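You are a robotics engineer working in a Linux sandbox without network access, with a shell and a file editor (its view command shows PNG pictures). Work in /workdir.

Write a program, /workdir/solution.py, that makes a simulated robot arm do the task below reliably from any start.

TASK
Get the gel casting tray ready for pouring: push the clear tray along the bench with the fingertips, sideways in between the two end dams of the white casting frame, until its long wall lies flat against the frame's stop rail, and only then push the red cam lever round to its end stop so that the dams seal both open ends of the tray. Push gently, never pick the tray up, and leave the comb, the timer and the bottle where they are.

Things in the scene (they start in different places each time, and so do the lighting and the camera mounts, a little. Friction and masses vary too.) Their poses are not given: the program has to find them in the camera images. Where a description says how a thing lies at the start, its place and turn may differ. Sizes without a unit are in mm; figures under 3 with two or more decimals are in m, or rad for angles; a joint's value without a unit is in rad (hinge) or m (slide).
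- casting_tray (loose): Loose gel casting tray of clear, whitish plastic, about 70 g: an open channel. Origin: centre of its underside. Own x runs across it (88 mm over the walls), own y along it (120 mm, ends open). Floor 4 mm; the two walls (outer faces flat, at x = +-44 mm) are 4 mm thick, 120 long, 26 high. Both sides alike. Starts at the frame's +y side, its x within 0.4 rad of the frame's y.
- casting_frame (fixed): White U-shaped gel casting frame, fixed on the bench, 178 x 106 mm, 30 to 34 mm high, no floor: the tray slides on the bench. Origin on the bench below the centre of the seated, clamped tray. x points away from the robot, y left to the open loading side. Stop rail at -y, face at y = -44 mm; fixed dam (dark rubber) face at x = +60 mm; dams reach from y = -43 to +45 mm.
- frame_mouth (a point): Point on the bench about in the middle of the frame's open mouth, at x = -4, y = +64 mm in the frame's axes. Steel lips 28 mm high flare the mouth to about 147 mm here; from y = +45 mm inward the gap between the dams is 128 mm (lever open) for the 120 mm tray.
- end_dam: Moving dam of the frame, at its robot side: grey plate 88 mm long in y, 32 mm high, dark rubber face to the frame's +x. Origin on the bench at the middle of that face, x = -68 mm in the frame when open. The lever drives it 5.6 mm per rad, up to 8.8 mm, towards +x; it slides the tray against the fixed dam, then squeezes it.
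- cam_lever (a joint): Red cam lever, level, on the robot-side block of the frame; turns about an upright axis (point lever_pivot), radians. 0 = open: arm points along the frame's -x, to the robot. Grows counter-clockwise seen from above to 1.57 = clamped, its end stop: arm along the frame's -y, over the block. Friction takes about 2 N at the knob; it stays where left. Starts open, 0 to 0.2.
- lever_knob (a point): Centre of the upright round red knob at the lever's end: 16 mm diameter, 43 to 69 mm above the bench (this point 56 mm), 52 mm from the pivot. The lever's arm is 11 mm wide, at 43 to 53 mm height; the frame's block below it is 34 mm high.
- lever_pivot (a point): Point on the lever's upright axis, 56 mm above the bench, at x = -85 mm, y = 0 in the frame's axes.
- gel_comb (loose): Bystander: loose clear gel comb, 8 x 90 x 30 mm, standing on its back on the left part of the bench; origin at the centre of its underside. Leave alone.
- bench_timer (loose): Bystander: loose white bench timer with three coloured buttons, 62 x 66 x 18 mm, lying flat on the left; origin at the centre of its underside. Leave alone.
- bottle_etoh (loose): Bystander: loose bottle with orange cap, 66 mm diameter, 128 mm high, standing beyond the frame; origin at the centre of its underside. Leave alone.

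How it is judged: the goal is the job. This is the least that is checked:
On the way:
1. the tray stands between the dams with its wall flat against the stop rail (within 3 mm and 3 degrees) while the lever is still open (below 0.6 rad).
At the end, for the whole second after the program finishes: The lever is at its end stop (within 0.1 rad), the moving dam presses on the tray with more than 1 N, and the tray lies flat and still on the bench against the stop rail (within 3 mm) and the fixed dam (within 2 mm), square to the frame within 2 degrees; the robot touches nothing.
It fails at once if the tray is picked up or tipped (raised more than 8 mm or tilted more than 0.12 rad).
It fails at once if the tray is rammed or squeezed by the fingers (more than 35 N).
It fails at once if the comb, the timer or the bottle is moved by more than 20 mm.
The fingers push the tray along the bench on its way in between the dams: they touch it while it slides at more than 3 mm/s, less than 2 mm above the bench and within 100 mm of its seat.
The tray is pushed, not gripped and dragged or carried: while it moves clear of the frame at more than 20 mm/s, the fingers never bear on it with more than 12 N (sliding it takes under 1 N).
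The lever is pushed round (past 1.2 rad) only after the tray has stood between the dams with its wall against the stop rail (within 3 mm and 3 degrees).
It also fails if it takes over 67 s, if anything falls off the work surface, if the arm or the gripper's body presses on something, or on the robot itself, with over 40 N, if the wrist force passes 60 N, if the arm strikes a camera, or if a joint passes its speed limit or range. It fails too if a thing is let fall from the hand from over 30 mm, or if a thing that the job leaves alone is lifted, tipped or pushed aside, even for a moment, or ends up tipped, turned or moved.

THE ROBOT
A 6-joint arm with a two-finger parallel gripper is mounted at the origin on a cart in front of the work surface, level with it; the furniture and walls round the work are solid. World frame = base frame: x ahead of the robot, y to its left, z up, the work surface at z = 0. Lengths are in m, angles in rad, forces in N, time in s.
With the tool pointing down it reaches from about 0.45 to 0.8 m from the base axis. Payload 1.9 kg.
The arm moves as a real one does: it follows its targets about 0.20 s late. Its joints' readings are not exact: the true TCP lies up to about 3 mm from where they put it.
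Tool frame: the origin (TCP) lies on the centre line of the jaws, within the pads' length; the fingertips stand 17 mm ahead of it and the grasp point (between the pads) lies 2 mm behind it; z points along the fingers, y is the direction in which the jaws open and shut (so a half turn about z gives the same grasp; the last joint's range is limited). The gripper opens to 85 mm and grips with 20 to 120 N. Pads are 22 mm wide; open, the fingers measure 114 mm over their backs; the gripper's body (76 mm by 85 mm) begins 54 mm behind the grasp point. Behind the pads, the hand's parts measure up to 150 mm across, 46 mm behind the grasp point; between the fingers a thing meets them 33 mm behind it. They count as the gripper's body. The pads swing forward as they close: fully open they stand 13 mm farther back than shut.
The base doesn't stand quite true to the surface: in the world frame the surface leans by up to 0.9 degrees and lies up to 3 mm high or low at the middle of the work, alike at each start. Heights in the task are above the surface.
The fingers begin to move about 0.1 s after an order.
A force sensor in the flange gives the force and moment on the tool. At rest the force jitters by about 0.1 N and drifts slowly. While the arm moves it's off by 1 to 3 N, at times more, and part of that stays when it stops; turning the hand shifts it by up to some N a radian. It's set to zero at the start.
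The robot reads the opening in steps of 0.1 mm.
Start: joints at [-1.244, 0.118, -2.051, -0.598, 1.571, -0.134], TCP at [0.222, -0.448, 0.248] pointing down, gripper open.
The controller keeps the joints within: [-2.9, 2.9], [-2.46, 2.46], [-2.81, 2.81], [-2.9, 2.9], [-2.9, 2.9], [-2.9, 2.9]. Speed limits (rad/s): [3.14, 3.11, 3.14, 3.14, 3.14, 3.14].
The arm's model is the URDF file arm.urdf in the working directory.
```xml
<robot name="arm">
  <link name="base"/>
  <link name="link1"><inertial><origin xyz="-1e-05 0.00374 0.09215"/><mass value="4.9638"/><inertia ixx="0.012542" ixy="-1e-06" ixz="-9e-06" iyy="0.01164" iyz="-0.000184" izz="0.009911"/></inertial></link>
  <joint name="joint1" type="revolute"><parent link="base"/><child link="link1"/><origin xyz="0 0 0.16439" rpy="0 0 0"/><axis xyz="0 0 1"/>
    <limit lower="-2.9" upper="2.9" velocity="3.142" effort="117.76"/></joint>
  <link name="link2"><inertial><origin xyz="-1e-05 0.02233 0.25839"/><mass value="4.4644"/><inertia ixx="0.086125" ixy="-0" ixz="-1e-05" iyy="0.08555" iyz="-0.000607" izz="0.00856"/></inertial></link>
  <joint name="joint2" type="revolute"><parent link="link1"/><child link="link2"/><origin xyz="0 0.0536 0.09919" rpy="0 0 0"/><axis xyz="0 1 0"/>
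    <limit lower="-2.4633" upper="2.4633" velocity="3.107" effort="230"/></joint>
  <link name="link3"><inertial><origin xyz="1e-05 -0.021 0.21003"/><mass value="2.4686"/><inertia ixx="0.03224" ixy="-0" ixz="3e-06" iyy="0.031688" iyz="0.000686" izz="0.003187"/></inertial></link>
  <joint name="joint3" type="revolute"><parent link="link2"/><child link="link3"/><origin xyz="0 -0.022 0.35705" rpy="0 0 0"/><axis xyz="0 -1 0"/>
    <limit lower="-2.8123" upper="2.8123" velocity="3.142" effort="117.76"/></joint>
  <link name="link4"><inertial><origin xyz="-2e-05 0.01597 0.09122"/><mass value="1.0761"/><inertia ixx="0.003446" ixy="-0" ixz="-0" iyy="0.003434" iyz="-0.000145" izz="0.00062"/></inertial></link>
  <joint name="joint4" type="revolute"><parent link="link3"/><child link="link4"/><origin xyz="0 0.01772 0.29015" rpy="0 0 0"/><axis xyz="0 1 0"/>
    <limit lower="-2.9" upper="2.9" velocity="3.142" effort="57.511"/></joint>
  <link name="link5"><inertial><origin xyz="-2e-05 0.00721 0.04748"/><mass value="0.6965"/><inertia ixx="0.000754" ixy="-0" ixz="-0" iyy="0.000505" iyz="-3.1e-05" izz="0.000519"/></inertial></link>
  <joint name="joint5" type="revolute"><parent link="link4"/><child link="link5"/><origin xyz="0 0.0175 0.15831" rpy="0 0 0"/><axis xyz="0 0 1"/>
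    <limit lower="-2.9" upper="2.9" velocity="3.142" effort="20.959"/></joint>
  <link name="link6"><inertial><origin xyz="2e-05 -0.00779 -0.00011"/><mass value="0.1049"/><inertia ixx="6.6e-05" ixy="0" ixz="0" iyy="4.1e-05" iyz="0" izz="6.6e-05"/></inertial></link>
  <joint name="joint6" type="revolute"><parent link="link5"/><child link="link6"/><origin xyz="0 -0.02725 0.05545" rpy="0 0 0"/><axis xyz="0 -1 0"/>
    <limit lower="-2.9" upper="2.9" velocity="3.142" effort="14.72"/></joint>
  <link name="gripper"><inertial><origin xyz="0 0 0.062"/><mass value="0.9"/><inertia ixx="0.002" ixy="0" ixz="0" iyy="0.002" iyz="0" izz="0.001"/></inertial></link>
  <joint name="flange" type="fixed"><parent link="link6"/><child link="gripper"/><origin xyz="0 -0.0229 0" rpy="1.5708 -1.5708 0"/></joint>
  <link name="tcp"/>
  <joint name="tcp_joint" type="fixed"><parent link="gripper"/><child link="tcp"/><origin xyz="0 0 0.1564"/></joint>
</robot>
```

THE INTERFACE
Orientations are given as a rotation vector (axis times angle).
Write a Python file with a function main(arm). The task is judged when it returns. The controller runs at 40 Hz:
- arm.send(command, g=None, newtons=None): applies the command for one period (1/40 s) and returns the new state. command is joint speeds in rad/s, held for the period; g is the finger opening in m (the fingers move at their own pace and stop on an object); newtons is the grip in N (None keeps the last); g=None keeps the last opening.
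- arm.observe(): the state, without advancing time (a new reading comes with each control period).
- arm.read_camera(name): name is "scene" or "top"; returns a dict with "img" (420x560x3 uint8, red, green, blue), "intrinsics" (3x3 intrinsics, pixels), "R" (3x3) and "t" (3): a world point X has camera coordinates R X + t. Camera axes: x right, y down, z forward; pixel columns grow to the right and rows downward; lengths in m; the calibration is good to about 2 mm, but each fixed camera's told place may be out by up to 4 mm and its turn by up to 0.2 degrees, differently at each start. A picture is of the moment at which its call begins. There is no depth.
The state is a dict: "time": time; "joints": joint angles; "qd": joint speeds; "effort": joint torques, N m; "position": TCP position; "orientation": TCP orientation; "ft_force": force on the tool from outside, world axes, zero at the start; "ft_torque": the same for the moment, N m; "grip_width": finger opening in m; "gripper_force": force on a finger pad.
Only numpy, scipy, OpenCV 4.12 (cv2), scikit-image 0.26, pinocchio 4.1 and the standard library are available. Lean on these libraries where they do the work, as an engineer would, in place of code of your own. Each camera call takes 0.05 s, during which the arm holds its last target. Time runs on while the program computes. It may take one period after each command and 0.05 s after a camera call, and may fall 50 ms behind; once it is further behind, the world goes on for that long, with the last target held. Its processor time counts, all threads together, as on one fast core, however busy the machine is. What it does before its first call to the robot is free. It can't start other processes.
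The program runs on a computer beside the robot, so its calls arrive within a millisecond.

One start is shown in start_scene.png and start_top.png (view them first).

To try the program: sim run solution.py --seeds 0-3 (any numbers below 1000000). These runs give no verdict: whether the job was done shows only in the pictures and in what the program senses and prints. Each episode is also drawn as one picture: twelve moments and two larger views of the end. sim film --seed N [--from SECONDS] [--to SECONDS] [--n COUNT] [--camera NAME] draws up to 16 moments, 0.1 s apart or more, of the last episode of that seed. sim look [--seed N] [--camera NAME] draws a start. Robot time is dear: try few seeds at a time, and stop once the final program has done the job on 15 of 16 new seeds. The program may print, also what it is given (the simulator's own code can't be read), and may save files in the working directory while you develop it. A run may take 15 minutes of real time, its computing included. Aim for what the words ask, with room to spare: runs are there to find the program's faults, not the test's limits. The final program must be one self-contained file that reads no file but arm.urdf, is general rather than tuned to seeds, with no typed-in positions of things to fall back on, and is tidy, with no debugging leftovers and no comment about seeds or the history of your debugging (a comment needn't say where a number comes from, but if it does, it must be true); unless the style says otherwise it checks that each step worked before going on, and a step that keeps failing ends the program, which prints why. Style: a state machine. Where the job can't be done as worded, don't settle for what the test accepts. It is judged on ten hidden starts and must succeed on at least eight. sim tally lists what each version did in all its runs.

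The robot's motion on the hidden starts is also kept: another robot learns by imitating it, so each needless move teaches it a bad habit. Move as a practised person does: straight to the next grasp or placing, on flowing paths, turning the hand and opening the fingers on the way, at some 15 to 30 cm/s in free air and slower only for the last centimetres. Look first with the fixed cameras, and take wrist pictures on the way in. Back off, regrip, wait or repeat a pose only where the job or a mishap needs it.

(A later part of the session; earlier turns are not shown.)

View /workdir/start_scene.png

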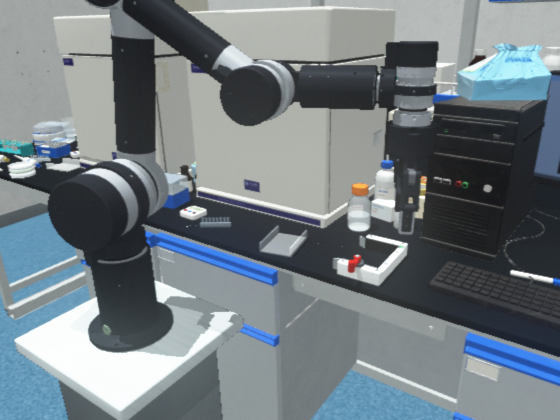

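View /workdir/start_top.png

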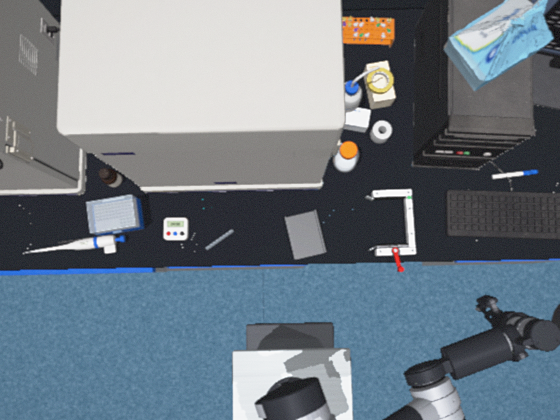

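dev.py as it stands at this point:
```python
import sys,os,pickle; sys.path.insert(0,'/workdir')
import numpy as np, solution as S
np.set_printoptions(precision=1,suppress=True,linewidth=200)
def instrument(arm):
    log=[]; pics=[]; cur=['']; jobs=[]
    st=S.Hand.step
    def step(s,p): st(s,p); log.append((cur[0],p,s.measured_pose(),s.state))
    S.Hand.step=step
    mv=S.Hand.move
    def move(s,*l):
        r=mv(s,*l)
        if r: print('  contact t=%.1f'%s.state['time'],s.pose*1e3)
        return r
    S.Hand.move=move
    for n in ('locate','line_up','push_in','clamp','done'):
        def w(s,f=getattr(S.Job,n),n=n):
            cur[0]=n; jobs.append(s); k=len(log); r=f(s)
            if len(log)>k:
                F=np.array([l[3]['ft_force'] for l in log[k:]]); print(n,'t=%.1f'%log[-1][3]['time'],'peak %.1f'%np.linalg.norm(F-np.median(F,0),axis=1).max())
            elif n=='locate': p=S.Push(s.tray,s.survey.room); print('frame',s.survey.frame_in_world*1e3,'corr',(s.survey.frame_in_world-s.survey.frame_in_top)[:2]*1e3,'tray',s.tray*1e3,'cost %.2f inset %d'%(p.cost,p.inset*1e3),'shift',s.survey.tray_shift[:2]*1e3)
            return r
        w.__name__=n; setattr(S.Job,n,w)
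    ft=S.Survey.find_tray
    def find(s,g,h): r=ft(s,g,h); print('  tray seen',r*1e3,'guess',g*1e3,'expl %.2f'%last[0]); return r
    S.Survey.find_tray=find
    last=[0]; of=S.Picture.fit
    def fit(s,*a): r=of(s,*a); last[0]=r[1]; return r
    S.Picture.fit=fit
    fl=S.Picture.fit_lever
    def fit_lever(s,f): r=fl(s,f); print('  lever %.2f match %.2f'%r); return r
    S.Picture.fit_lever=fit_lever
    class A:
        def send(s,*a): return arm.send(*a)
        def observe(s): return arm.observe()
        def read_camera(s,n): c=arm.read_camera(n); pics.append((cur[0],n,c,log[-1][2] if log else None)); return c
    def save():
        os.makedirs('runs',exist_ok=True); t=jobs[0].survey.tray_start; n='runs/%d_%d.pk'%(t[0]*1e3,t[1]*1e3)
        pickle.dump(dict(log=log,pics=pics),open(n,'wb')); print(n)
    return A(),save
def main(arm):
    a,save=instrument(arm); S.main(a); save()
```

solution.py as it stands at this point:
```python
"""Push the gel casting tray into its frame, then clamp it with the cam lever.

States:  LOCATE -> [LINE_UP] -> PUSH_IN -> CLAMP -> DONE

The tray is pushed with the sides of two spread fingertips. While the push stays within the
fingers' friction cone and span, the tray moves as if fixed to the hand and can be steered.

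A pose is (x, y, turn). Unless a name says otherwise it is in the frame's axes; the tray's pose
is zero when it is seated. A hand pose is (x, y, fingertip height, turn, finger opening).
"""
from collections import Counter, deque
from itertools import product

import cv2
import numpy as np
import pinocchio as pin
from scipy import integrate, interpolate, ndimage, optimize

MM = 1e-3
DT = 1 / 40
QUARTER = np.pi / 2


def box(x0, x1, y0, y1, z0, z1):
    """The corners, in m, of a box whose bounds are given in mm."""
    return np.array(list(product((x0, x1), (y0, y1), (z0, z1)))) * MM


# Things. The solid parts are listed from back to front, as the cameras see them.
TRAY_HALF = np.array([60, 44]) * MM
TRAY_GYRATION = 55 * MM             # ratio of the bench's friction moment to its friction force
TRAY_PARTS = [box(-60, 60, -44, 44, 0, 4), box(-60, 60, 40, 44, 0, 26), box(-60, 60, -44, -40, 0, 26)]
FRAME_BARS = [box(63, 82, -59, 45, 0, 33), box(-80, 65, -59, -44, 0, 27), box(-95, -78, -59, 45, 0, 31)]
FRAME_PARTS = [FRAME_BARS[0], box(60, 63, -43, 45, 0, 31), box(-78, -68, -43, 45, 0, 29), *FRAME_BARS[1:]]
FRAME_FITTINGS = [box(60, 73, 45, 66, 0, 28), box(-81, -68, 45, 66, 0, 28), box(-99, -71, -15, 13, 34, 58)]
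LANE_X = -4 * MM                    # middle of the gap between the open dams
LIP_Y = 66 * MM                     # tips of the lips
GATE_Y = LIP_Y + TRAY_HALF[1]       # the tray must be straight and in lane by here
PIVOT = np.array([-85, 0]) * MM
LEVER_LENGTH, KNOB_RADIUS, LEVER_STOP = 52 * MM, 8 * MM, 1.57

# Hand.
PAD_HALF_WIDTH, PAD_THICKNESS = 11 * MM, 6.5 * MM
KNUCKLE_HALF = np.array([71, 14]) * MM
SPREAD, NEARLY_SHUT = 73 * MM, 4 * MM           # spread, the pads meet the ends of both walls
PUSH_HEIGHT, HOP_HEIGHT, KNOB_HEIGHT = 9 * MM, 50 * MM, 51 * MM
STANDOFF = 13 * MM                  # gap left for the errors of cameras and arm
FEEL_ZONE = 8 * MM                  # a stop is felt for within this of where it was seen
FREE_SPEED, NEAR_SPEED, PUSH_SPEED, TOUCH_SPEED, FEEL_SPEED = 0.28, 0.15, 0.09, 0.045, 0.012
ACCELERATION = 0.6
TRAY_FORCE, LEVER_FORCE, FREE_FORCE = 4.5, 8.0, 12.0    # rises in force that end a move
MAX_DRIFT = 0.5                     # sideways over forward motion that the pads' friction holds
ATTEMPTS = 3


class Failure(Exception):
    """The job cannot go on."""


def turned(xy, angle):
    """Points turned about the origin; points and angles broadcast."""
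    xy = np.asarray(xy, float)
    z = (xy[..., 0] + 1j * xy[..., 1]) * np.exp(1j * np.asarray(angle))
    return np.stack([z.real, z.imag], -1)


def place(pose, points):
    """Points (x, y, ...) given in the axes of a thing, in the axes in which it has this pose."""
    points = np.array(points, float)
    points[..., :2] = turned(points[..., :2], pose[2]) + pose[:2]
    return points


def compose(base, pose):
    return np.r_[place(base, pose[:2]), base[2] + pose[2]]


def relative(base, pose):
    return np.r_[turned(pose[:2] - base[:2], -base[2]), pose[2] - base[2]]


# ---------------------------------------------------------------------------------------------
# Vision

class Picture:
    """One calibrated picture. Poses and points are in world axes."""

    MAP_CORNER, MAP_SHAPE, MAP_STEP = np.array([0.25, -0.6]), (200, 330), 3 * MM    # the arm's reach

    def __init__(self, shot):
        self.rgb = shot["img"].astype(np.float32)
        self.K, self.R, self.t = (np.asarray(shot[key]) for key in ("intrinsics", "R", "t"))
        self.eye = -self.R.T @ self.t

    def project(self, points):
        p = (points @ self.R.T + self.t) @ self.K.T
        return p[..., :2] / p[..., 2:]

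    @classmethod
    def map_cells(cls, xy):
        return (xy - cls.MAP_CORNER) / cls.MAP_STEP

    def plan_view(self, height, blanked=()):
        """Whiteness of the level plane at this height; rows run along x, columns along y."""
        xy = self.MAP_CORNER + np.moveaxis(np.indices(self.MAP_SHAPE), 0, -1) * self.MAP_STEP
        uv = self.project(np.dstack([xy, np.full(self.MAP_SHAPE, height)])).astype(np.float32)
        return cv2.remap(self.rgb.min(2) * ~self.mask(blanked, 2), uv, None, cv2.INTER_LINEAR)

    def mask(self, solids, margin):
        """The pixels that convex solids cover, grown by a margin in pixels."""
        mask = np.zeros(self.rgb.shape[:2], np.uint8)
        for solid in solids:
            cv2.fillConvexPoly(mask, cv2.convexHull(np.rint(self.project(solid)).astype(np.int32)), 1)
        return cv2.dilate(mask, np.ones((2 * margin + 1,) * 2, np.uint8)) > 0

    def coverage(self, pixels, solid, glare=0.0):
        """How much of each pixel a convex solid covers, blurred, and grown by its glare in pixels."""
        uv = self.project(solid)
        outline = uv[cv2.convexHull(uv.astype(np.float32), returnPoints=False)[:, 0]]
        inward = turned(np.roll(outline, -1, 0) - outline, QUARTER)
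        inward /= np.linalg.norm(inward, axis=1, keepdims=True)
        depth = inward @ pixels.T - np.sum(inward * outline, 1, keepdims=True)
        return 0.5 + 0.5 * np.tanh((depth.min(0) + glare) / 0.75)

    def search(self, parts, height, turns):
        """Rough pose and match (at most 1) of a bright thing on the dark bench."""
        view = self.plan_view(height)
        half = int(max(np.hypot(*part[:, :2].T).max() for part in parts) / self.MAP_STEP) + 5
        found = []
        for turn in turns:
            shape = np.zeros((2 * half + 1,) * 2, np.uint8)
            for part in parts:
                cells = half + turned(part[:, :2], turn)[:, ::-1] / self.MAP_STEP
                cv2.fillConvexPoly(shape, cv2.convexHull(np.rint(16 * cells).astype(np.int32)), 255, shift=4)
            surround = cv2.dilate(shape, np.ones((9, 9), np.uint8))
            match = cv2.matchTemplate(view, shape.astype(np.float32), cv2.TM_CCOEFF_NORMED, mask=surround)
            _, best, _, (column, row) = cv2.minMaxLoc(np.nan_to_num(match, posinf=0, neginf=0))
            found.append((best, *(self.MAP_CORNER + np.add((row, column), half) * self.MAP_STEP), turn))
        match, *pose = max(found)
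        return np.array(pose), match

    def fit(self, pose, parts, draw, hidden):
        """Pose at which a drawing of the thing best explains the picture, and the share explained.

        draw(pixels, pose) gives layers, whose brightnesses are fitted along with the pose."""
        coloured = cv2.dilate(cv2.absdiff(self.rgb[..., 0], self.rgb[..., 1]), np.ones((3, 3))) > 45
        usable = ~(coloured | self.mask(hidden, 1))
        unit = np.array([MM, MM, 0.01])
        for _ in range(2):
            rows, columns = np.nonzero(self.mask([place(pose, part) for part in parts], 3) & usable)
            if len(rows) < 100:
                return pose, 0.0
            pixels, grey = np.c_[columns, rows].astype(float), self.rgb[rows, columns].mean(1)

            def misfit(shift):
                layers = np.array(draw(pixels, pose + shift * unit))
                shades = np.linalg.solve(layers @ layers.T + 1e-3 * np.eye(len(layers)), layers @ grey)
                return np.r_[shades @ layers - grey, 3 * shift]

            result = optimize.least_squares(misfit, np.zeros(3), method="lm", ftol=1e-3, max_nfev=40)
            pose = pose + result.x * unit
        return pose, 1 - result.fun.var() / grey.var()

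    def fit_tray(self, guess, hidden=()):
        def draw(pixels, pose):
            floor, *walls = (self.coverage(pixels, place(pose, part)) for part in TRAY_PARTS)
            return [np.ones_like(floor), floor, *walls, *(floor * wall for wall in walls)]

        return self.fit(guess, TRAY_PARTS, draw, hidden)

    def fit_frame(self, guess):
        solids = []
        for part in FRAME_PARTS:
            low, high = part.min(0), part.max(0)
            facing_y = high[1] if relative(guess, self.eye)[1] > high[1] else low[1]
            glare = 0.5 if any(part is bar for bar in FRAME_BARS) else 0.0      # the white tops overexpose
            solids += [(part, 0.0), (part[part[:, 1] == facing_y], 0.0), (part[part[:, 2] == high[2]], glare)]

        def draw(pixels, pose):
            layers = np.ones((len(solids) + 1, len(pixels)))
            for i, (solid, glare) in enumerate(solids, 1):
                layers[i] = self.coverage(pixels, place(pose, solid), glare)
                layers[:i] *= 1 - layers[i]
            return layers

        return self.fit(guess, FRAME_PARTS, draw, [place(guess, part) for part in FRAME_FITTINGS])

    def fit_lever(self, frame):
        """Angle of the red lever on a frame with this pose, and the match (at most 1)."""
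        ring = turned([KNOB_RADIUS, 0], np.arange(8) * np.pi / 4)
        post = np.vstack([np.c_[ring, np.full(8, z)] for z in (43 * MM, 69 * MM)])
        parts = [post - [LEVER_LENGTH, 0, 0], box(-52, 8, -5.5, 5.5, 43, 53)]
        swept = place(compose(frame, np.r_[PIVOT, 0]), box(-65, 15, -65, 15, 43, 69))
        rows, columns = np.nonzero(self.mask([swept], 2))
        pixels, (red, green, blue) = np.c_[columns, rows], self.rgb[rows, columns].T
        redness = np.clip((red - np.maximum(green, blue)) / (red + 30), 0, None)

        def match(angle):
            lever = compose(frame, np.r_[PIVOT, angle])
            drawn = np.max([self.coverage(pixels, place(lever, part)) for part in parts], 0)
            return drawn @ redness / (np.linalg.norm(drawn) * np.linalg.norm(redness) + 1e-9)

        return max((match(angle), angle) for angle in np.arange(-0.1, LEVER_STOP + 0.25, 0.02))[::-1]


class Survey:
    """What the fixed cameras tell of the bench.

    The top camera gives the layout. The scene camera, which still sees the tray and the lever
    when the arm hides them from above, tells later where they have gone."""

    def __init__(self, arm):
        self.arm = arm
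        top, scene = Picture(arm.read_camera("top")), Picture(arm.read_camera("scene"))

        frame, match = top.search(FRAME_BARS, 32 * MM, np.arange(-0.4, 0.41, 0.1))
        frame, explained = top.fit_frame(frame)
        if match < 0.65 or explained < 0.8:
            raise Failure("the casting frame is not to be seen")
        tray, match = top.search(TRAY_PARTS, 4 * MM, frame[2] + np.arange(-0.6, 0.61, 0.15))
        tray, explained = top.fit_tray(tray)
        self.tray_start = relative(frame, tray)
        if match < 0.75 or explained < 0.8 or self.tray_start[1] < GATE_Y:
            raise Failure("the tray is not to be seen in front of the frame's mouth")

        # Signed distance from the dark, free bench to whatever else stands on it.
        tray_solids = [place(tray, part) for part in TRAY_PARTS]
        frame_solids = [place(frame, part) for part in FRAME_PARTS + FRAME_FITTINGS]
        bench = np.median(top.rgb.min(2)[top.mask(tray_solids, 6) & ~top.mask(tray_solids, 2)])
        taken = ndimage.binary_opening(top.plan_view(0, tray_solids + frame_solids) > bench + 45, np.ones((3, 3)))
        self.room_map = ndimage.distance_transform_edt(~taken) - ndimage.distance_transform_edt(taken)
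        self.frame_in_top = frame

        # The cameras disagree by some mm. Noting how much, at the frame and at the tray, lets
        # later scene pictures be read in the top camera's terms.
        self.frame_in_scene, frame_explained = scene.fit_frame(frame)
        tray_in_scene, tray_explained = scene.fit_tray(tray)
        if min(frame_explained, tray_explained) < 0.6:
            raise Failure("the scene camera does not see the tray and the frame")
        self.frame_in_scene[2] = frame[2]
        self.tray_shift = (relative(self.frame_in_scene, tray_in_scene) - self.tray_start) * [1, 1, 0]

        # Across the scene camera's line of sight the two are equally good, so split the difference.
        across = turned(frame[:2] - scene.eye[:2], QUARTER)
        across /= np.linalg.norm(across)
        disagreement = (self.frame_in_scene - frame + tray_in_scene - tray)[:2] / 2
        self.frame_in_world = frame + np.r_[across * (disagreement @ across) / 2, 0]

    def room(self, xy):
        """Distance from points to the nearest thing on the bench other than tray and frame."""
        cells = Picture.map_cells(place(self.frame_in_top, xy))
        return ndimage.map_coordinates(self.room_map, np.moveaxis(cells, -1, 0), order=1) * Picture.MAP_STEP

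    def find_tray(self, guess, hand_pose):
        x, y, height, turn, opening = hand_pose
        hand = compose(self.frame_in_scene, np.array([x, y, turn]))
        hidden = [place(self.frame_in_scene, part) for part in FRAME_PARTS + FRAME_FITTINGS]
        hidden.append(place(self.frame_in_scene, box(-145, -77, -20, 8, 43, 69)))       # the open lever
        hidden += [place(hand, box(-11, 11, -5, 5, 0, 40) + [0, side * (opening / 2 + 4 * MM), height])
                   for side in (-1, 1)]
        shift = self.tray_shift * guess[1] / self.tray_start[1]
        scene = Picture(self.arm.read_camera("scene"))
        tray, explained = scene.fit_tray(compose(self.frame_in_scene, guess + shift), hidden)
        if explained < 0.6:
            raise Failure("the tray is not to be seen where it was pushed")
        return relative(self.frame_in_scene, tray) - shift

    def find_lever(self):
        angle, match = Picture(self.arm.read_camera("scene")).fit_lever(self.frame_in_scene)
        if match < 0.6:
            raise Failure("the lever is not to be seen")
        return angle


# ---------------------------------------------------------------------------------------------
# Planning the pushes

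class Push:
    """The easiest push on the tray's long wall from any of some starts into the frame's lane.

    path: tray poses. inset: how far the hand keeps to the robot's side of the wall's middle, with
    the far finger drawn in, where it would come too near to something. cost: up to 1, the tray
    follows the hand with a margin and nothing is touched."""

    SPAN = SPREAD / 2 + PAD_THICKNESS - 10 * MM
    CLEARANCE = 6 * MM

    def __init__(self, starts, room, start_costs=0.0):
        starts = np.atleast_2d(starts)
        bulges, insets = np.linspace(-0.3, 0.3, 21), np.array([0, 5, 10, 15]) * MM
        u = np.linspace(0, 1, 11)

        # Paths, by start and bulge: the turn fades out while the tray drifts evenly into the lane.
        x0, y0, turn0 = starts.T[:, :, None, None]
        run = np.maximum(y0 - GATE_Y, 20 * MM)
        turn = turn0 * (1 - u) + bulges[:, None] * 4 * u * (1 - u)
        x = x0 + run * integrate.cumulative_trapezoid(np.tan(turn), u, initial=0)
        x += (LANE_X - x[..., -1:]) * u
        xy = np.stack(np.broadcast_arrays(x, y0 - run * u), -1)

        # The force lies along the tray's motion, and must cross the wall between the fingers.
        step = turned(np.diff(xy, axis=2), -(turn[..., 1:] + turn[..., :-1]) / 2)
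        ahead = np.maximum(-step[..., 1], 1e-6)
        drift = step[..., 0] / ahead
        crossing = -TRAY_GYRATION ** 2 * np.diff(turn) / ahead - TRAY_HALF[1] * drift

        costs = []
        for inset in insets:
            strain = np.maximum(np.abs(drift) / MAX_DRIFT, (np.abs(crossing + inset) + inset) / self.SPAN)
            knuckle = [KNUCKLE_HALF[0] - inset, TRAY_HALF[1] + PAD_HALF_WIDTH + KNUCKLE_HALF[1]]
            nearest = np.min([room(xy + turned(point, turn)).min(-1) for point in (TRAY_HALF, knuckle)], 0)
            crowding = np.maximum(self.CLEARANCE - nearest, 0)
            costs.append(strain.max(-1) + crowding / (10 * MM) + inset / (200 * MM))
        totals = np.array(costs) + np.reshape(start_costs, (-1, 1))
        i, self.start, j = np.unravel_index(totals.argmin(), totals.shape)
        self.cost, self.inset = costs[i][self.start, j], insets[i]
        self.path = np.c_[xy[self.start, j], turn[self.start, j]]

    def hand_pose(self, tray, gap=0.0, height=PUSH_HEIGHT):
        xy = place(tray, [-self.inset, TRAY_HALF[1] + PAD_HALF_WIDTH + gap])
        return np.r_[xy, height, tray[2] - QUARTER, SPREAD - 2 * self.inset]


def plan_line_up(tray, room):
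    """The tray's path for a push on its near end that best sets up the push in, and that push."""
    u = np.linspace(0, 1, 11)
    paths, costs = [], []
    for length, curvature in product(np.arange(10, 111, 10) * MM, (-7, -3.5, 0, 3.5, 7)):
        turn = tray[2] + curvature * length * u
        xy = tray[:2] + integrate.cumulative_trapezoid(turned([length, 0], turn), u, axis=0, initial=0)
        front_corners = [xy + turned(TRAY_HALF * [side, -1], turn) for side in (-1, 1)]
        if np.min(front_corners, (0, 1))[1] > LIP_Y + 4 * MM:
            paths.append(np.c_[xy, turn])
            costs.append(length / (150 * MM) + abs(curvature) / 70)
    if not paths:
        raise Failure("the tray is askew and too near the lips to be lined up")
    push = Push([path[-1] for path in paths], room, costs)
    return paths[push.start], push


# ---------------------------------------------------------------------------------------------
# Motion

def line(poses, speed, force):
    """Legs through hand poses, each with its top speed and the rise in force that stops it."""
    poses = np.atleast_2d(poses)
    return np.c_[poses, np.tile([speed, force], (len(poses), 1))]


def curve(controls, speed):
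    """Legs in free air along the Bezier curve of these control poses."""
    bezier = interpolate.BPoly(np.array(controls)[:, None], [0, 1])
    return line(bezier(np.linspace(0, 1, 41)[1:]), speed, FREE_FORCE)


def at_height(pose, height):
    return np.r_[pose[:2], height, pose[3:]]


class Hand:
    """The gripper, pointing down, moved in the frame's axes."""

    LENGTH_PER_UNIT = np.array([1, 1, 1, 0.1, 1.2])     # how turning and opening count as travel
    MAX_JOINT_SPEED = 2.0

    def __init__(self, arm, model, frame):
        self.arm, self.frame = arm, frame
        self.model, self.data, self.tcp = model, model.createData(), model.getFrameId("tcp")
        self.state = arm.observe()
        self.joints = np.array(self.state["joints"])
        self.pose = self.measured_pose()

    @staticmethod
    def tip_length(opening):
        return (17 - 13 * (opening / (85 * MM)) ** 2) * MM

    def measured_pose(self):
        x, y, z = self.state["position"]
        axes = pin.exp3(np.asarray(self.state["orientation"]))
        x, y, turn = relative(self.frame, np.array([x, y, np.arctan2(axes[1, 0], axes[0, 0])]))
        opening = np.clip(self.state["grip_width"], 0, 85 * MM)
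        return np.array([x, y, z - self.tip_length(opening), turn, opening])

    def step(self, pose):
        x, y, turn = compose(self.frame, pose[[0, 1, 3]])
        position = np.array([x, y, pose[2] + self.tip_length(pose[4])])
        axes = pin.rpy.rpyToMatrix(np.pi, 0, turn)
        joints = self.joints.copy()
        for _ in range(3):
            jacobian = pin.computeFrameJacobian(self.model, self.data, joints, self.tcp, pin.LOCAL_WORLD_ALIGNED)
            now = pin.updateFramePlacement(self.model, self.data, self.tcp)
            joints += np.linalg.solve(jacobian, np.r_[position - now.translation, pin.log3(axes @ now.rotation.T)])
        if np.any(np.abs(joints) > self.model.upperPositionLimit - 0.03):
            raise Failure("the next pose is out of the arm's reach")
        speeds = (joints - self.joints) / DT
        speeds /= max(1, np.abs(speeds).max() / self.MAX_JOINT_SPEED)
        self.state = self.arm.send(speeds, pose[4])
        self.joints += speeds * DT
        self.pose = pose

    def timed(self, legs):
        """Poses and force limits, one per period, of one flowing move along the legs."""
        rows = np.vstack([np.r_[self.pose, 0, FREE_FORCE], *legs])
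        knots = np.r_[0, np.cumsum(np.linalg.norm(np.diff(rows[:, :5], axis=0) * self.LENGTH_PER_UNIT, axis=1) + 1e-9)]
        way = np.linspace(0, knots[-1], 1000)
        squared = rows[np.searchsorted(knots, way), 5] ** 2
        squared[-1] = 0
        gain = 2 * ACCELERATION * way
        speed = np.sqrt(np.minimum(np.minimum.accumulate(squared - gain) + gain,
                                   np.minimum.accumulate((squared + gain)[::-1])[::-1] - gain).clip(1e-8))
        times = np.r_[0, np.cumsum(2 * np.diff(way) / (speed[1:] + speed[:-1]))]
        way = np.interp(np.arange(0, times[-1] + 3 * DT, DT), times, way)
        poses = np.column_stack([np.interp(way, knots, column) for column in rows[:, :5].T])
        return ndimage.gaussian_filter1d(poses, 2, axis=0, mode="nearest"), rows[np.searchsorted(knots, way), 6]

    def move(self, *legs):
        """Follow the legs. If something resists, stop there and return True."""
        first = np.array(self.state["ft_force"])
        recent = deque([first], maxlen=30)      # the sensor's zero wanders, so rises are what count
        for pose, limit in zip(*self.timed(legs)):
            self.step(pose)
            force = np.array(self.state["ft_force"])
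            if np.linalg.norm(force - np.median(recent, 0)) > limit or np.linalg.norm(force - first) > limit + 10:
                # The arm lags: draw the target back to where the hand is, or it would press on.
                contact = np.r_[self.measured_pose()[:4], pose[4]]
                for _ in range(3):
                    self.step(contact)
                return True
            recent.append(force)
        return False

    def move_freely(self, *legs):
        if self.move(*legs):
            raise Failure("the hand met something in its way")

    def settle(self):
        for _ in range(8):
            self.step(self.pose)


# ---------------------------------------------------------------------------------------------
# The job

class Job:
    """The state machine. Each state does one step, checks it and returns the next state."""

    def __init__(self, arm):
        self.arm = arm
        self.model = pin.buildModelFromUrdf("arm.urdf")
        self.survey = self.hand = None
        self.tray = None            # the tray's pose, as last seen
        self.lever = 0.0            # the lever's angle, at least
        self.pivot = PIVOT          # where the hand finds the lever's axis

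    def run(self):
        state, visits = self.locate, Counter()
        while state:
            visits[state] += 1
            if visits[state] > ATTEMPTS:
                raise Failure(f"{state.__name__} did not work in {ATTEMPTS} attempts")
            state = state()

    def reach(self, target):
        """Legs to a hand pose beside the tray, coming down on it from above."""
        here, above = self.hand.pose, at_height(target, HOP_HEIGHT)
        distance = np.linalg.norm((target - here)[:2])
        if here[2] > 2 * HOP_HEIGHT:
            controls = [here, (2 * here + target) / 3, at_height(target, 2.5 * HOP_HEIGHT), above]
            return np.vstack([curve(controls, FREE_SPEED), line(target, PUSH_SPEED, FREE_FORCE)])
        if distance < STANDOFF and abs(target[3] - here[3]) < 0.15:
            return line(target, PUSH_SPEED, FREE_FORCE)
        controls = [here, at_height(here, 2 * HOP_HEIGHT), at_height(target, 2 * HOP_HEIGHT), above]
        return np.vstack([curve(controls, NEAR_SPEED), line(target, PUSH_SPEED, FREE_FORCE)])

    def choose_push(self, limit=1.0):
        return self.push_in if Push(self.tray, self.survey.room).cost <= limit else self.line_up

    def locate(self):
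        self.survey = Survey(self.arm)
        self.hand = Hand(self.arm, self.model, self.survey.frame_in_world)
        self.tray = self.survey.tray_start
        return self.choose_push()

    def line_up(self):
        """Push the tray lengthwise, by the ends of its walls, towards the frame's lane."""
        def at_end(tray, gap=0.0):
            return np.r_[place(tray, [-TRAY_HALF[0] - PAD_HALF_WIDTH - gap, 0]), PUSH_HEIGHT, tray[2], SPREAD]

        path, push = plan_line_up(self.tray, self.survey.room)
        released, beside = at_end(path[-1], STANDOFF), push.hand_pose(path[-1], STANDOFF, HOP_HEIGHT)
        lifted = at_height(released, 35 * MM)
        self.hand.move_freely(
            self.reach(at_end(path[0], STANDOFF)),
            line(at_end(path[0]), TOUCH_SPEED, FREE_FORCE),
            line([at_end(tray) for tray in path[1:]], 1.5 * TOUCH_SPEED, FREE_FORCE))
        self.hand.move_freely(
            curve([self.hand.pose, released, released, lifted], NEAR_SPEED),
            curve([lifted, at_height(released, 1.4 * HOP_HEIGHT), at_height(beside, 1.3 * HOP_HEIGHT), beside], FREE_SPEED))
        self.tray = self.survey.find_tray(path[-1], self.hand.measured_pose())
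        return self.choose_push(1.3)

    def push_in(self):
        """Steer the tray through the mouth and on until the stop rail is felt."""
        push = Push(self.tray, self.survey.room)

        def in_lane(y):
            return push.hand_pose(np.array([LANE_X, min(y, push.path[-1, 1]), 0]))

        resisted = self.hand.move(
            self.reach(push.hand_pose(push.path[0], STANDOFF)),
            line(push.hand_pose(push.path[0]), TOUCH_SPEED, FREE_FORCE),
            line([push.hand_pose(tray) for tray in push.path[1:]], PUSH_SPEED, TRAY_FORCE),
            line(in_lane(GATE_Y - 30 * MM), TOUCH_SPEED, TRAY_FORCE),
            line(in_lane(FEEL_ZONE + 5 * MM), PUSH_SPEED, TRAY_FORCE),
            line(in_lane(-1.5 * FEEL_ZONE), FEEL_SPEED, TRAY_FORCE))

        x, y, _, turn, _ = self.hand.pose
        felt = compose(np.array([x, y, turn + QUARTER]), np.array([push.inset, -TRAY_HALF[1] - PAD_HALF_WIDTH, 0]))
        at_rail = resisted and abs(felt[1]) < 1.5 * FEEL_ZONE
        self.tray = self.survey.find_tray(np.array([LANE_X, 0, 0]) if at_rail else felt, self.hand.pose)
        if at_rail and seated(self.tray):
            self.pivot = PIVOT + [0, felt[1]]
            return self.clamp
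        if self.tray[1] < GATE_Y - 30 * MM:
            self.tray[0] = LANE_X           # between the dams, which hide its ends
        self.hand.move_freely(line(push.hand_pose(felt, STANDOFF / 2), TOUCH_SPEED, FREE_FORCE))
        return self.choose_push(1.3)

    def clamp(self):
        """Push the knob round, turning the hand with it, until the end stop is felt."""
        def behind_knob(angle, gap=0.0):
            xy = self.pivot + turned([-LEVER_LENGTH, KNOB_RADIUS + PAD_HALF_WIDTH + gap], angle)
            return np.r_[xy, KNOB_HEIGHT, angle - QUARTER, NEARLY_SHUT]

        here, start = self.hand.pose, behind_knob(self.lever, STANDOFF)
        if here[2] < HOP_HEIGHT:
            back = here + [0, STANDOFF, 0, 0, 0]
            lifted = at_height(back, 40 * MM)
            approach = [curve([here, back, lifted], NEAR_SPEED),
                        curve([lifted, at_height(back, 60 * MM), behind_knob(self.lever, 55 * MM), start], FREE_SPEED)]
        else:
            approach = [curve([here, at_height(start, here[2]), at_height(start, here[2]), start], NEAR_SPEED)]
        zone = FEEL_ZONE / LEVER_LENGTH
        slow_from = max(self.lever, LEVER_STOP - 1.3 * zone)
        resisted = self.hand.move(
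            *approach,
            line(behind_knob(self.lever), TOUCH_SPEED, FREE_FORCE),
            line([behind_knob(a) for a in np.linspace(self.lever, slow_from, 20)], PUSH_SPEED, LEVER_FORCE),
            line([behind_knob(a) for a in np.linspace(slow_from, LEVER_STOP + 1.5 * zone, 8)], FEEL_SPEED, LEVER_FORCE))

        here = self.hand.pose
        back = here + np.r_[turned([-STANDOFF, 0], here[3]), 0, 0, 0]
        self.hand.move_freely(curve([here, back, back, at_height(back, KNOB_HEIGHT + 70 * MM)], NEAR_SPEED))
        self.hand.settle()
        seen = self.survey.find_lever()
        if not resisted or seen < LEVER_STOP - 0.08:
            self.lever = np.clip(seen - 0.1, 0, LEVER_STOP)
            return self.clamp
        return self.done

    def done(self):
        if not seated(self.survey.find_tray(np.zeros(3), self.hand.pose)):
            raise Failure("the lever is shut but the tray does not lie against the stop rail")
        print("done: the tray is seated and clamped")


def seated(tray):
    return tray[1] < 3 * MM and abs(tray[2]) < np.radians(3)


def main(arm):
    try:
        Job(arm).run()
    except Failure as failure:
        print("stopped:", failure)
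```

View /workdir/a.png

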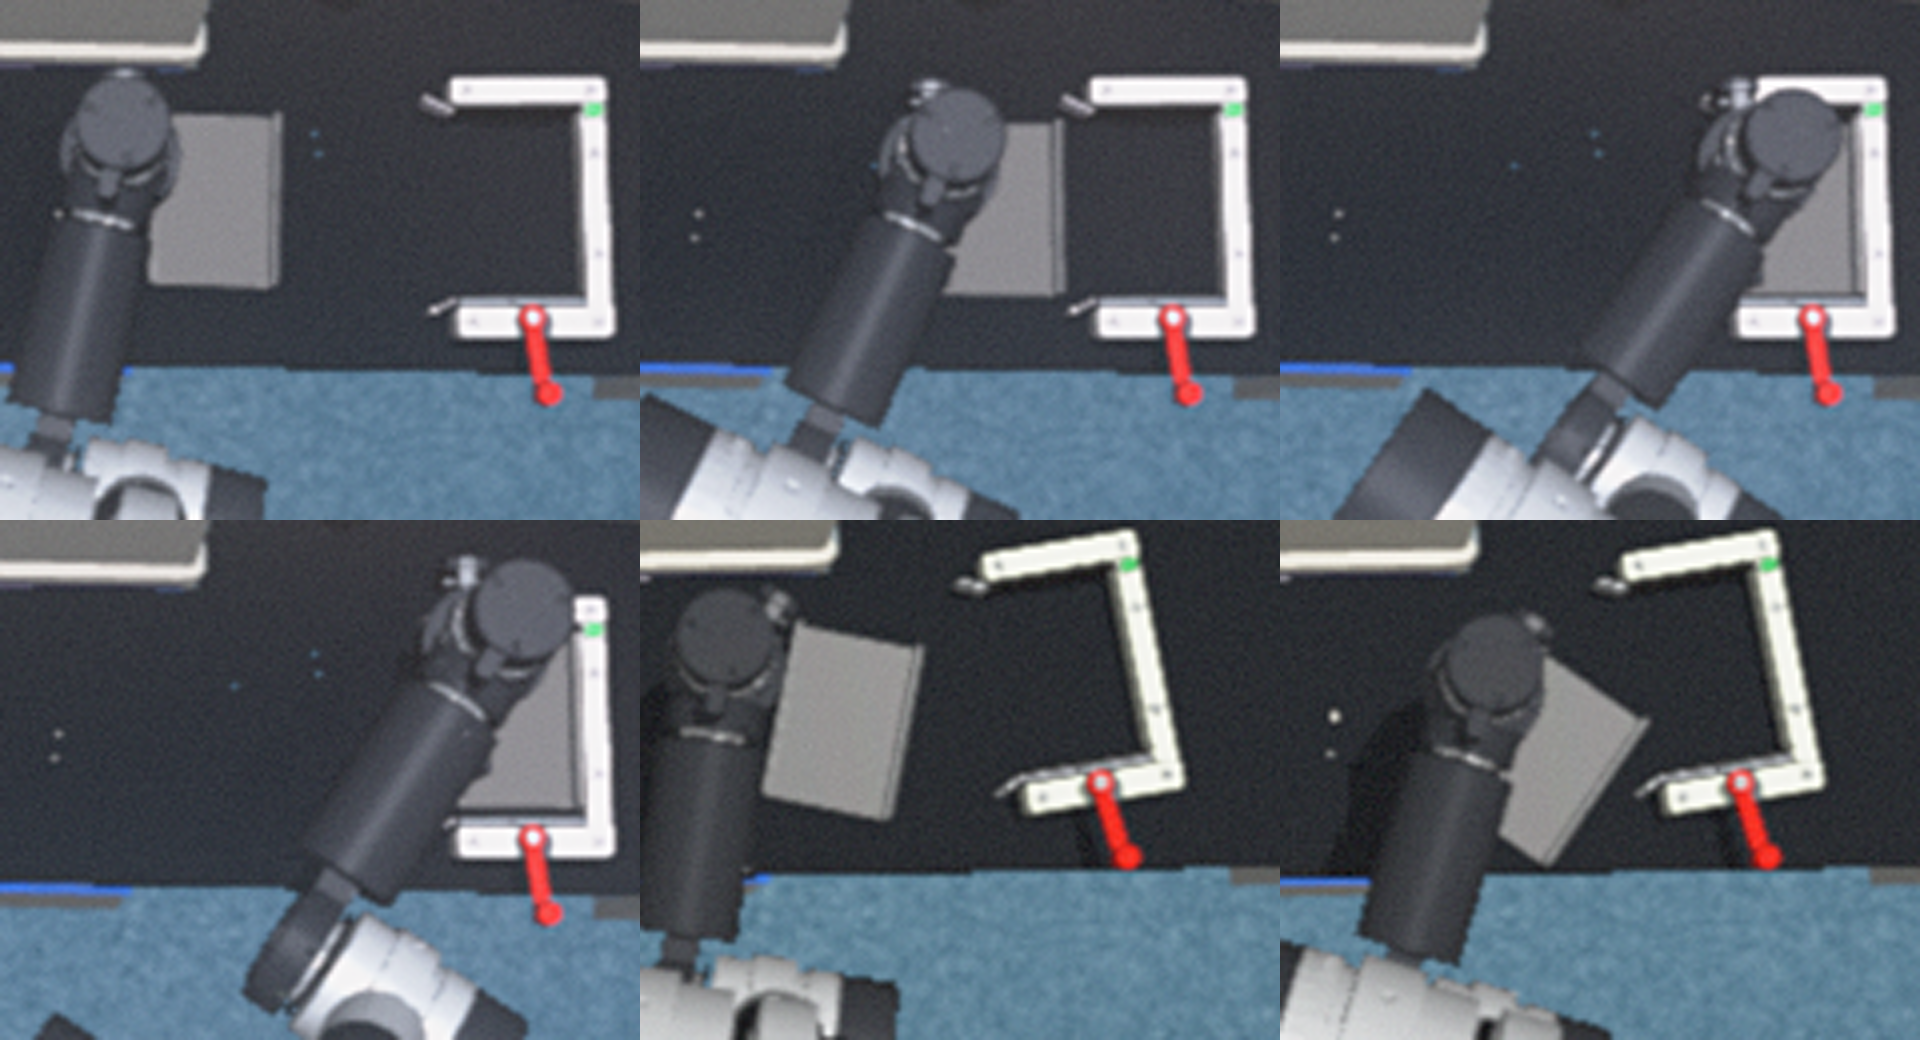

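```bash
cd /workdir; cp solution.py old1.py; python3 - <<'E'
s=open('solution.py').read()
def sub(a,b):
    global s
    assert s.count(a)==1,a
    s=s.replace(a,b)
def between(a,b,new):
    global s
    i=s.index(a); j=s.index(b,i) if b else len(s); s=s[:i]+new+s[j:]
sub("States:  LOCATE -> [LINE_UP] -> PUSH_IN -> CLAMP -> DONE","""States:  locate -> [line_up] -> steer -> seat -> go_to_lever -> clamp -> finish
         A tray that catches in the mouth goes from seat to back_out, and is steered in again.""")
sub("LANE_X = -4 * MM                    # middle of the gap between the open dams","LANE_X = -3.5 * MM                  # middle of the gap between the dams, with the lever at 0 to 0.2")
sub("PIVOT = np","LOOK_Y = GATE_Y + 15 * MM           # where its course is checked\nPIVOT = np")
between("FEEL_ZONE =","MAX_DRIFT","""RAIL_ZONE, STOP_ZONE = 6 * MM, 9 * MM           # how far from where it was seen a stop may be felt
FREE_SPEED, NEAR_SPEED, PUSH_SPEED, TOUCH_SPEED, FEEL_SPEED = 0.28, 0.15, 0.08, 0.045, 0.012
ACCELERATION = 0.6
# Rises in force that end a move.
RAIL_FORCE, JAM_FORCE, LEVER_FORCE, FREE_FORCE, RELEASE_FORCE = 3.5, 6.0, 8.0, 10.0, 30.0
""")
sub('''def place(pose''','''def disc(centre, radius):
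    """Points round the rim of a level disc."""
    return np.c_[turned([radius, 0], np.arange(12) * np.pi / 6), np.zeros(12)] + centre


def place(pose''')
between("        ring = turned([KNOB","        swept",'''        knob = np.vstack([disc([-LEVER_LENGTH, 0, z], KNOB_RADIUS) for z in (43 * MM, 69 * MM)])
        parts = [knob, box(-52, 8, -5.5, 5.5, 43, 53)]
''')
between("    The top camera gives the layout","    def __init__",'''    The top camera gives the layout and follows the tray. The scene camera helps to place the
    layout in the world, and sees the lever when the arm hides it from above."""

''')
between("        # The cameras disagree","    def room",'''        # The cameras disagree by some mm. Across the scene camera's line of sight they are
        # equally good, so there the difference is split.
        self.frame_in_scene, explained = scene.fit_frame(frame)
        if explained < 0.7:
            raise Failure("the scene camera does not see the frame")
        across = turned(frame[:2] - scene.eye[:2], QUARTER)
        across /= np.linalg.norm(across)
        self.frame_in_world = frame + np.r_[across * ((self.frame_in_scene - frame)[:2] @ across) / 2, 0]

''')
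between("    def find_tray","    def find_lever",'''    def find_tray(self, guess, arm_solids):
        frame = self.frame_in_top
        hidden = [place(frame, part) for part in FRAME_BARS + FRAME_PARTS[2:3] + FRAME_FITTINGS] + arm_solids
        tray, explained = Picture(self.arm.read_camera("top")).fit_tray(compose(frame, guess), hidden)
        if explained < 0.8:
            raise Failure("the tray is not to be seen where it was pushed")
        return relative(frame, tray)

''')
sub("run = np.maximum(y0 - GATE_Y, 20 * MM)","run = np.maximum(y0 - GATE_Y, self.LEAST_RUN)")
sub("    CLEARANCE = 6 * MM\n","    CLEARANCE, LEAST_RUN = 6 * MM, 25 * MM\n")
between("    def hand_pose(self","def plan_line_up",'''    def poses(self, y_from, y_to):
        """Tray poses over a stretch of the push, which runs on straight after its path."""
        y = np.linspace(y_from, y_to, 16)
        return np.column_stack([np.interp(-y, -self.path[:, 1], self.path[:, 0]), y,
                                np.interp(-y, -self.path[:, 1], self.path[:, 2])])


class Contact:
    """Where the hand stands against the tray: its pose in the tray's axes, height and opening."""

    def __init__(self, offset, height=PUSH_HEIGHT, opening=SPREAD):
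        self.offset, self.height, self.opening = np.asarray(offset), height, opening

    @classmethod
    def at_wall(cls, inset):
        return cls([-inset, TRAY_HALF[1] + PAD_HALF_WIDTH, -QUARTER], opening=SPREAD - 2 * inset)

    def hand_pose(self, tray, gap=0.0):
        """The hand's pose for a pose of the tray, drawn back from it by a gap."""
        x, y, turn = compose(compose(tray, self.offset), np.array([-gap, 0, 0]))
        return np.array([x, y, self.height, turn, self.opening])

    def tray_pose(self, hand):
        return compose(hand[[0, 1, 3]], relative(self.offset, np.zeros(3)))


''')
sub('''def curve(controls, speed):''','''def curve(controls, speed, force=FREE_FORCE):''')
sub("[1:]), speed, FREE_FORCE)","[1:]), speed, force)")
sub('''        self.pose = self.measured_pose()
''','''        self.pose, self.speed = self.measured_pose(), 0.0       # of the target
        self.forces = deque([self.state["ft_force"]], maxlen=30)    # their median is the sensor's zero
''')
sub('''    def step(self, pose):''','''    def solids(self):
        """Convex hulls, in world axes, round the parts of the arm that hang over the bench."""
        pin.forwardKinematics(self.model, self.data, np.asarray(self.state["joints"]))
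        forearm = [self.data.oMi[joint].translation for joint in (4, 6)]
        tcp = np.asarray(self.state["position"])
        fingers = place(np.r_[tcp[:2], self.frame[2] + self.measured_pose()[3]], box(-15, 15, -75, 75, 0, 110))
        return [fingers + [0, 0, tcp[2]],
                np.vstack([disc(tcp + [0, 0, 0.06], 0.04), disc(tcp + [0, 0, 0.27], 0.03)]),
                np.vstack([disc(point + [0, 0, z], 0.036) for point in forearm for z in (0, 0.04)])]

    def step(self, pose):''')
sub("def timed(self, legs):","def timed(self, legs, end_speed):")
sub("np.r_[self.pose, 0, FREE_FORCE]","np.r_[self.pose, self.speed, legs[0][0, 6]]")
sub("squared[-1] = 0","squared[-1] = end_speed ** 2")
sub("np.arange(0, times[-1] + 3 * DT, DT)","np.arange(DT, times[-1] + (DT if end_speed else 4 * DT), DT)")
between("    def move(self","    def settle",'''    def move(self, *legs, end_speed=0.0):
        """Follow the legs. If something resists, ease off and return the pose at which it did."""
        first = np.median(self.forces, 0)
        for pose, limit in zip(*self.timed(legs, end_speed)):
            self.step(pose)
            force = np.asarray(self.state["ft_force"])
            rise = force - np.median(self.forces, 0)
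            if np.linalg.norm(rise) > limit or np.linalg.norm(force - first) > limit + 10:
                # The arm lags: its target has to come back, or it would press on.
                met = np.r_[self.measured_pose()[:4], pose[4]]
                ease = np.r_[turned(rise[:2], -self.frame[2]), rise[2], 0, 0] * 1.5 * MM / np.linalg.norm(rise)
                for _ in range(2):
                    self.step(met + ease)
                self.speed = 0.0
                return met
            self.forces.append(force)
        self.speed = end_speed
        return None

    def move_freely(self, *legs, end_speed=0.0):
        if self.move(*legs, end_speed=end_speed) is not None:
            self.settle()
            raise Failure("the hand met something in its way")

''')
between("        self.tray = None ",None,'''        self.tray = None            # the tray's pose, as last seen
        self.contact = None         # how the hand stands against the tray's wall
        self.lever = 0.0            # the lever stands at this angle or a little beyond
        self.pivot = PIVOT          # where the hand finds the lever's axis

    def run(self):
        state, visits = self.locate, Counter()
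        while state:
            visits[state] += 1
            if visits[state] > ATTEMPTS:
                raise Failure(f"{state.__name__} did not work in {ATTEMPTS} attempts")
            state = state()

    def look_for_tray(self, guess):
        self.tray = self.survey.find_tray(guess, self.hand.solids())

    def choose_push(self, max_cost):
        return self.steer if Push(self.tray, self.survey.room).cost <= max_cost else self.line_up

    def hop(self, target, leave=0.0):
        """Legs up and over the tray to above a hand pose, first drawing the fingers back."""
        here, above = self.hand.pose, at_height(target, HOP_HEIGHT)
        back = here + np.r_[turned([-leave, 0], here[3]), 0, 0, 0]
        clear = at_height(back, max(here[2], 35 * MM))
        return np.vstack([
            curve([here, back, back, clear], NEAR_SPEED, RELEASE_FORCE),
            curve([clear, at_height(back, 1.4 * HOP_HEIGHT), at_height(target, 1.3 * HOP_HEIGHT), above], FREE_SPEED)])

    def approach(self, contact, tray):
        """Legs that bring the fingertips down beside the tray and up to it."""
        here, beside = self.hand.pose, contact.hand_pose(tray, STANDOFF)
        above = at_height(beside, HOP_HEIGHT)
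        if here[2] > 3 * HOP_HEIGHT:
            way = curve([here, (2 * here + beside) / 3, at_height(beside, 2.5 * HOP_HEIGHT), above], FREE_SPEED)
        elif np.linalg.norm((beside - here)[:2]) > STANDOFF or abs(beside[3] - here[3]) > 0.2:
            way = self.hop(beside)
        else:
            way = line(at_height(beside, 35 * MM), NEAR_SPEED, FREE_FORCE)
        return np.vstack([way, line(beside, PUSH_SPEED, FREE_FORCE),
                          line(contact.hand_pose(tray), TOUCH_SPEED, FREE_FORCE)])

    def behind_knob(self, angle, gap=0.0):
        xy = self.pivot + turned([-LEVER_LENGTH, KNOB_RADIUS + PAD_HALF_WIDTH + gap], angle)
        return np.r_[xy, KNOB_HEIGHT, angle - QUARTER, NEARLY_SHUT]

    def locate(self):
        self.survey = Survey(self.arm)
        self.hand = Hand(self.arm, self.model, self.survey.frame_in_world)
        self.tray = self.survey.tray_start
        return self.choose_push(1.0)

    def line_up(self):
        """Push the tray lengthwise, by the ends of its walls, towards the frame's lane."""
        path, push = plan_line_up(self.tray, self.survey.room)
        at_end = Contact([-TRAY_HALF[0] - PAD_HALF_WIDTH, 0, 0])
        self.hand.move_freely(self.approach(at_end, self.tray),
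                              line([at_end.hand_pose(tray) for tray in path[1:]], PUSH_SPEED, FREE_FORCE))
        self.hand.move_freely(self.hop(Contact.at_wall(push.inset).hand_pose(path[-1], STANDOFF), STANDOFF),
                              end_speed=PUSH_SPEED)
        self.look_for_tray(path[-1])
        return self.choose_push(1.3)

    def steer(self):
        """Push the tray by its wall up to the mouth, and see how it then stands to the hand."""
        push = Push(self.tray, self.survey.room)
        self.contact = contact = Contact.at_wall(push.inset)
        path = push.poses(self.tray[1], min(self.tray[1], LOOK_Y))
        self.hand.move_freely(self.approach(contact, self.tray),
                              line([contact.hand_pose(tray) for tray in path], PUSH_SPEED, FREE_FORCE),
                              end_speed=TOUCH_SPEED if self.tray[1] > LOOK_Y else 0.0)
        hand = self.hand.measured_pose()
        self.look_for_tray(contact.tray_pose(hand))
        offset = relative(self.tray, hand[[0, 1, 3]])
        if np.any(np.abs(offset - contact.offset) > [15 * MM, 10 * MM, 0.08]):
            self.hand.move_freely(self.hop(contact.hand_pose(self.tray, STANDOFF), STANDOFF))
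            self.look_for_tray(contact.tray_pose(hand))
            return self.choose_push(1.3)
        contact.offset = offset
        return self.seat

    def seat(self):
        """Push on, through the mouth and between the dams, until the stop rail is felt."""
        tray = self.contact.tray_pose(self.hand.pose)
        push = Push(tray, self.survey.room)
        legs, y = [], tray[1]
        for end, speed, force in ((GATE_Y - 28 * MM, TOUCH_SPEED, JAM_FORCE), (RAIL_ZONE, PUSH_SPEED, JAM_FORCE),
                                  (-RAIL_ZONE, FEEL_SPEED, RAIL_FORCE)):
            if y > end:
                legs.append(line([self.contact.hand_pose(pose) for pose in push.poses(y, end)], speed, force))
                y = end
        met = self.hand.move(*legs)
        self.tray = self.contact.tray_pose(self.hand.pose if met is None else met)
        if self.tray[1] > 2 * RAIL_ZONE:
            return self.back_out
        if met is not None:
            self.pivot = PIVOT + [0, met[1] - TRAY_HALF[1] - PAD_HALF_WIDTH]
        return self.go_to_lever

    def back_out(self):
        """Free a tray that has caught: push it out of the mouth by the inside of its wall."""
        inside = Contact([0, TRAY_HALF[1] - 4 * MM - PAD_HALF_WIDTH, -QUARTER], 14 * MM)
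        self.hand.move_freely(self.hop(inside.hand_pose(self.tray, -STANDOFF), STANDOFF / 2))
        self.look_for_tray(self.tray)
        out = np.array([self.tray[0], LOOK_Y + 25 * MM, self.tray[2]])
        self.hand.move_freely(line(inside.hand_pose(self.tray, -STANDOFF), PUSH_SPEED, FREE_FORCE),
                              line(inside.hand_pose(out), TOUCH_SPEED, FREE_FORCE))
        self.hand.move_freely(self.hop(Contact.at_wall(0).hand_pose(out, STANDOFF), -STANDOFF / 2))
        self.look_for_tray(out)
        return self.choose_push(1.3)

    def go_to_lever(self):
        """Move behind the knob; from there the whole tray is in view, to check that it is seated."""
        here, start = self.hand.pose, self.behind_knob(0, STANDOFF)
        back = here + [0, STANDOFF, 0, 0, 0]
        clear = at_height(back, 40 * MM)
        self.hand.move_freely(
            curve([here, back, clear], NEAR_SPEED, RELEASE_FORCE),
            curve([clear, at_height(back, 60 * MM), self.behind_knob(0, 55 * MM), start], FREE_SPEED),
            end_speed=TOUCH_SPEED)
        self.look_for_tray(self.tray)
        return self.clamp if seated(self.tray) else self.steer

    def clamp(self):
        """Push the knob round, turning the hand with it, until the end stop is felt."""
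        zone = STOP_ZONE / LEVER_LENGTH
        slow_from = max(self.lever, LEVER_STOP - zone)
        met = self.hand.move(
            line(self.behind_knob(self.lever), TOUCH_SPEED, FREE_FORCE),
            line([self.behind_knob(a) for a in np.linspace(self.lever, slow_from, 20)], PUSH_SPEED, LEVER_FORCE),
            line([self.behind_knob(a) for a in np.linspace(slow_from, LEVER_STOP + 1.5 * zone, 8)],
                 FEEL_SPEED, LEVER_FORCE))
        here = self.hand.pose
        back = here + np.r_[turned([-STANDOFF, 0], here[3]), 0, 0, 0]
        self.hand.move_freely(
            curve([here, back, back, at_height(back, KNOB_HEIGHT + 70 * MM)], NEAR_SPEED, RELEASE_FORCE))
        self.hand.settle()
        seen = self.survey.find_lever()
        if met is not None and seen > LEVER_STOP - 0.08:
            return self.finish
        self.lever = np.clip(seen - 0.1, 0, LEVER_STOP - zone)
        start = self.behind_knob(self.lever, STANDOFF)
        self.hand.move_freely(curve([self.hand.pose, at_height(start, self.hand.pose[2]), start], NEAR_SPEED))
        return self.clamp

    def finish(self):
        self.look_for_tray(np.zeros(3))
        if not seated(self.tray):
            raise Failure("the lever is shut but the tray does not lie against the stop rail")
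        print("done: the tray is seated and clamped")


def seated(tray):
    return abs(tray[1]) < 2.5 * MM and abs(tray[2]) < np.radians(2)


def main(arm):
    try:
        Job(arm).run()
    except Failure as failure:
        print("stopped:", failure)
''')
open('solution.py','w').write(s)
s=open('dev.py').read()
s=s.replace("('locate','line_up','push_in','clamp','done')","('locate','line_up','steer','seat','back_out','go_to_lever','clamp','finish')").replace(",'shift',s.survey.tray_shift[:2]*1e3","")
s=s.replace("def move(s,*l):\n        r=mv(s,*l)\n        if r: print('  contact t=%.1f'%s.state['time'],s.pose*1e3)","def move(s,*l,**k):\n        r=mv(s,*l,**k)\n        if r is not None: print('  contact t=%.1f'%s.state['time'],r*1e3)")
s=s.replace("pics.append((cur[0],n,c,log[-1][2] if log else None))","pics.append((cur[0],n,c,log[-1][2] if log else None,jobs[0].hand.solids() if log else []))")
open('dev.py','w').write(s)
E
sim run dev.py --seeds 0,11
```

```text
seed 0: ran (17.01 s, 0.31 s of it while the program computed)
  peaks (forces smoothed over 0.04 s; joint_speed as a share of its limit): {'wrist_N': 12.48, 'joint_speed': 0.24}
  printed:
    frame [ 532.2 -308.3  -60.3] corr [ 0.1 -0.3] tray [-73.4 323.3 463.1] cost 0.79 inset 5
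      tray seen [ -6.2 134.2 107.8] guess [ -4.6 137.3 124.4] expl 0.98
    steer t=6.5 peak 2.6
      contact t=9.3 [   -7.1    57.6     9.5 -1553.9    63. ]
    seat t=9.3 peak 11.7
      tray seen [-3.  -1.6  4.7] guess [-3.1 -0.3  0.2] expl 0.98
    go_to_lever t=10.4 peak 11.9
      contact t=14.6 [-105.4  -50.2   51.7  -20.5    4. ]
      lever 1.50 match 0.97
    clamp t=15.6 peak 12.4
      tray seen [ 2.4 -1.3  1.8] guess [0. 0. 0.] expl 0.97
    done: the tray is seated and clamped
    runs/-73_323.pk
seed 11: ran (18.07 s, 0.28 s of it while the program computed)
  peaks (forces smoothed over 0.04 s; joint_speed as a share of its limit): {'wrist_N': 17.44, 'joint_speed': 0.32}
  printed:
    frame [ 520.7 -307.9  -57.1] corr [-0.2  0.5] tray [ -70.2  287.1 -222.9] cost 0.91 inset 0
      tray seen [-20.2 134.6  -2.7] guess [-14.9 137.   10.7] expl 0.98
    steer t=5.9 peak 2.8
      contact t=8.6 [    1.5    57.8     9.4 -1557.     73. ]
    seat t=8.6 peak 10.6
      tray seen [-3.3 -1.5  4. ] guess [-3.1  0.4  0.5] expl 0.97
    go_to_lever t=9.8 peak 11.2
      contact t=15.6 [-96.7 -52.6  51.3 152.4   4. ]
      lever 1.50 match 0.96
    clamp t=16.7 peak 13.7
      tray seen [ 2.1 -1.3  2.3] guess [0. 0. 0.] expl 0.96
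    done: the tray is seated and clamped
    runs/-70_287.pk
seed 0 drawn, picture: /workdir/pics/film_24_0.png
seed 11 drawn, picture: /workdir/pics/film_24_11.png
2 run
```

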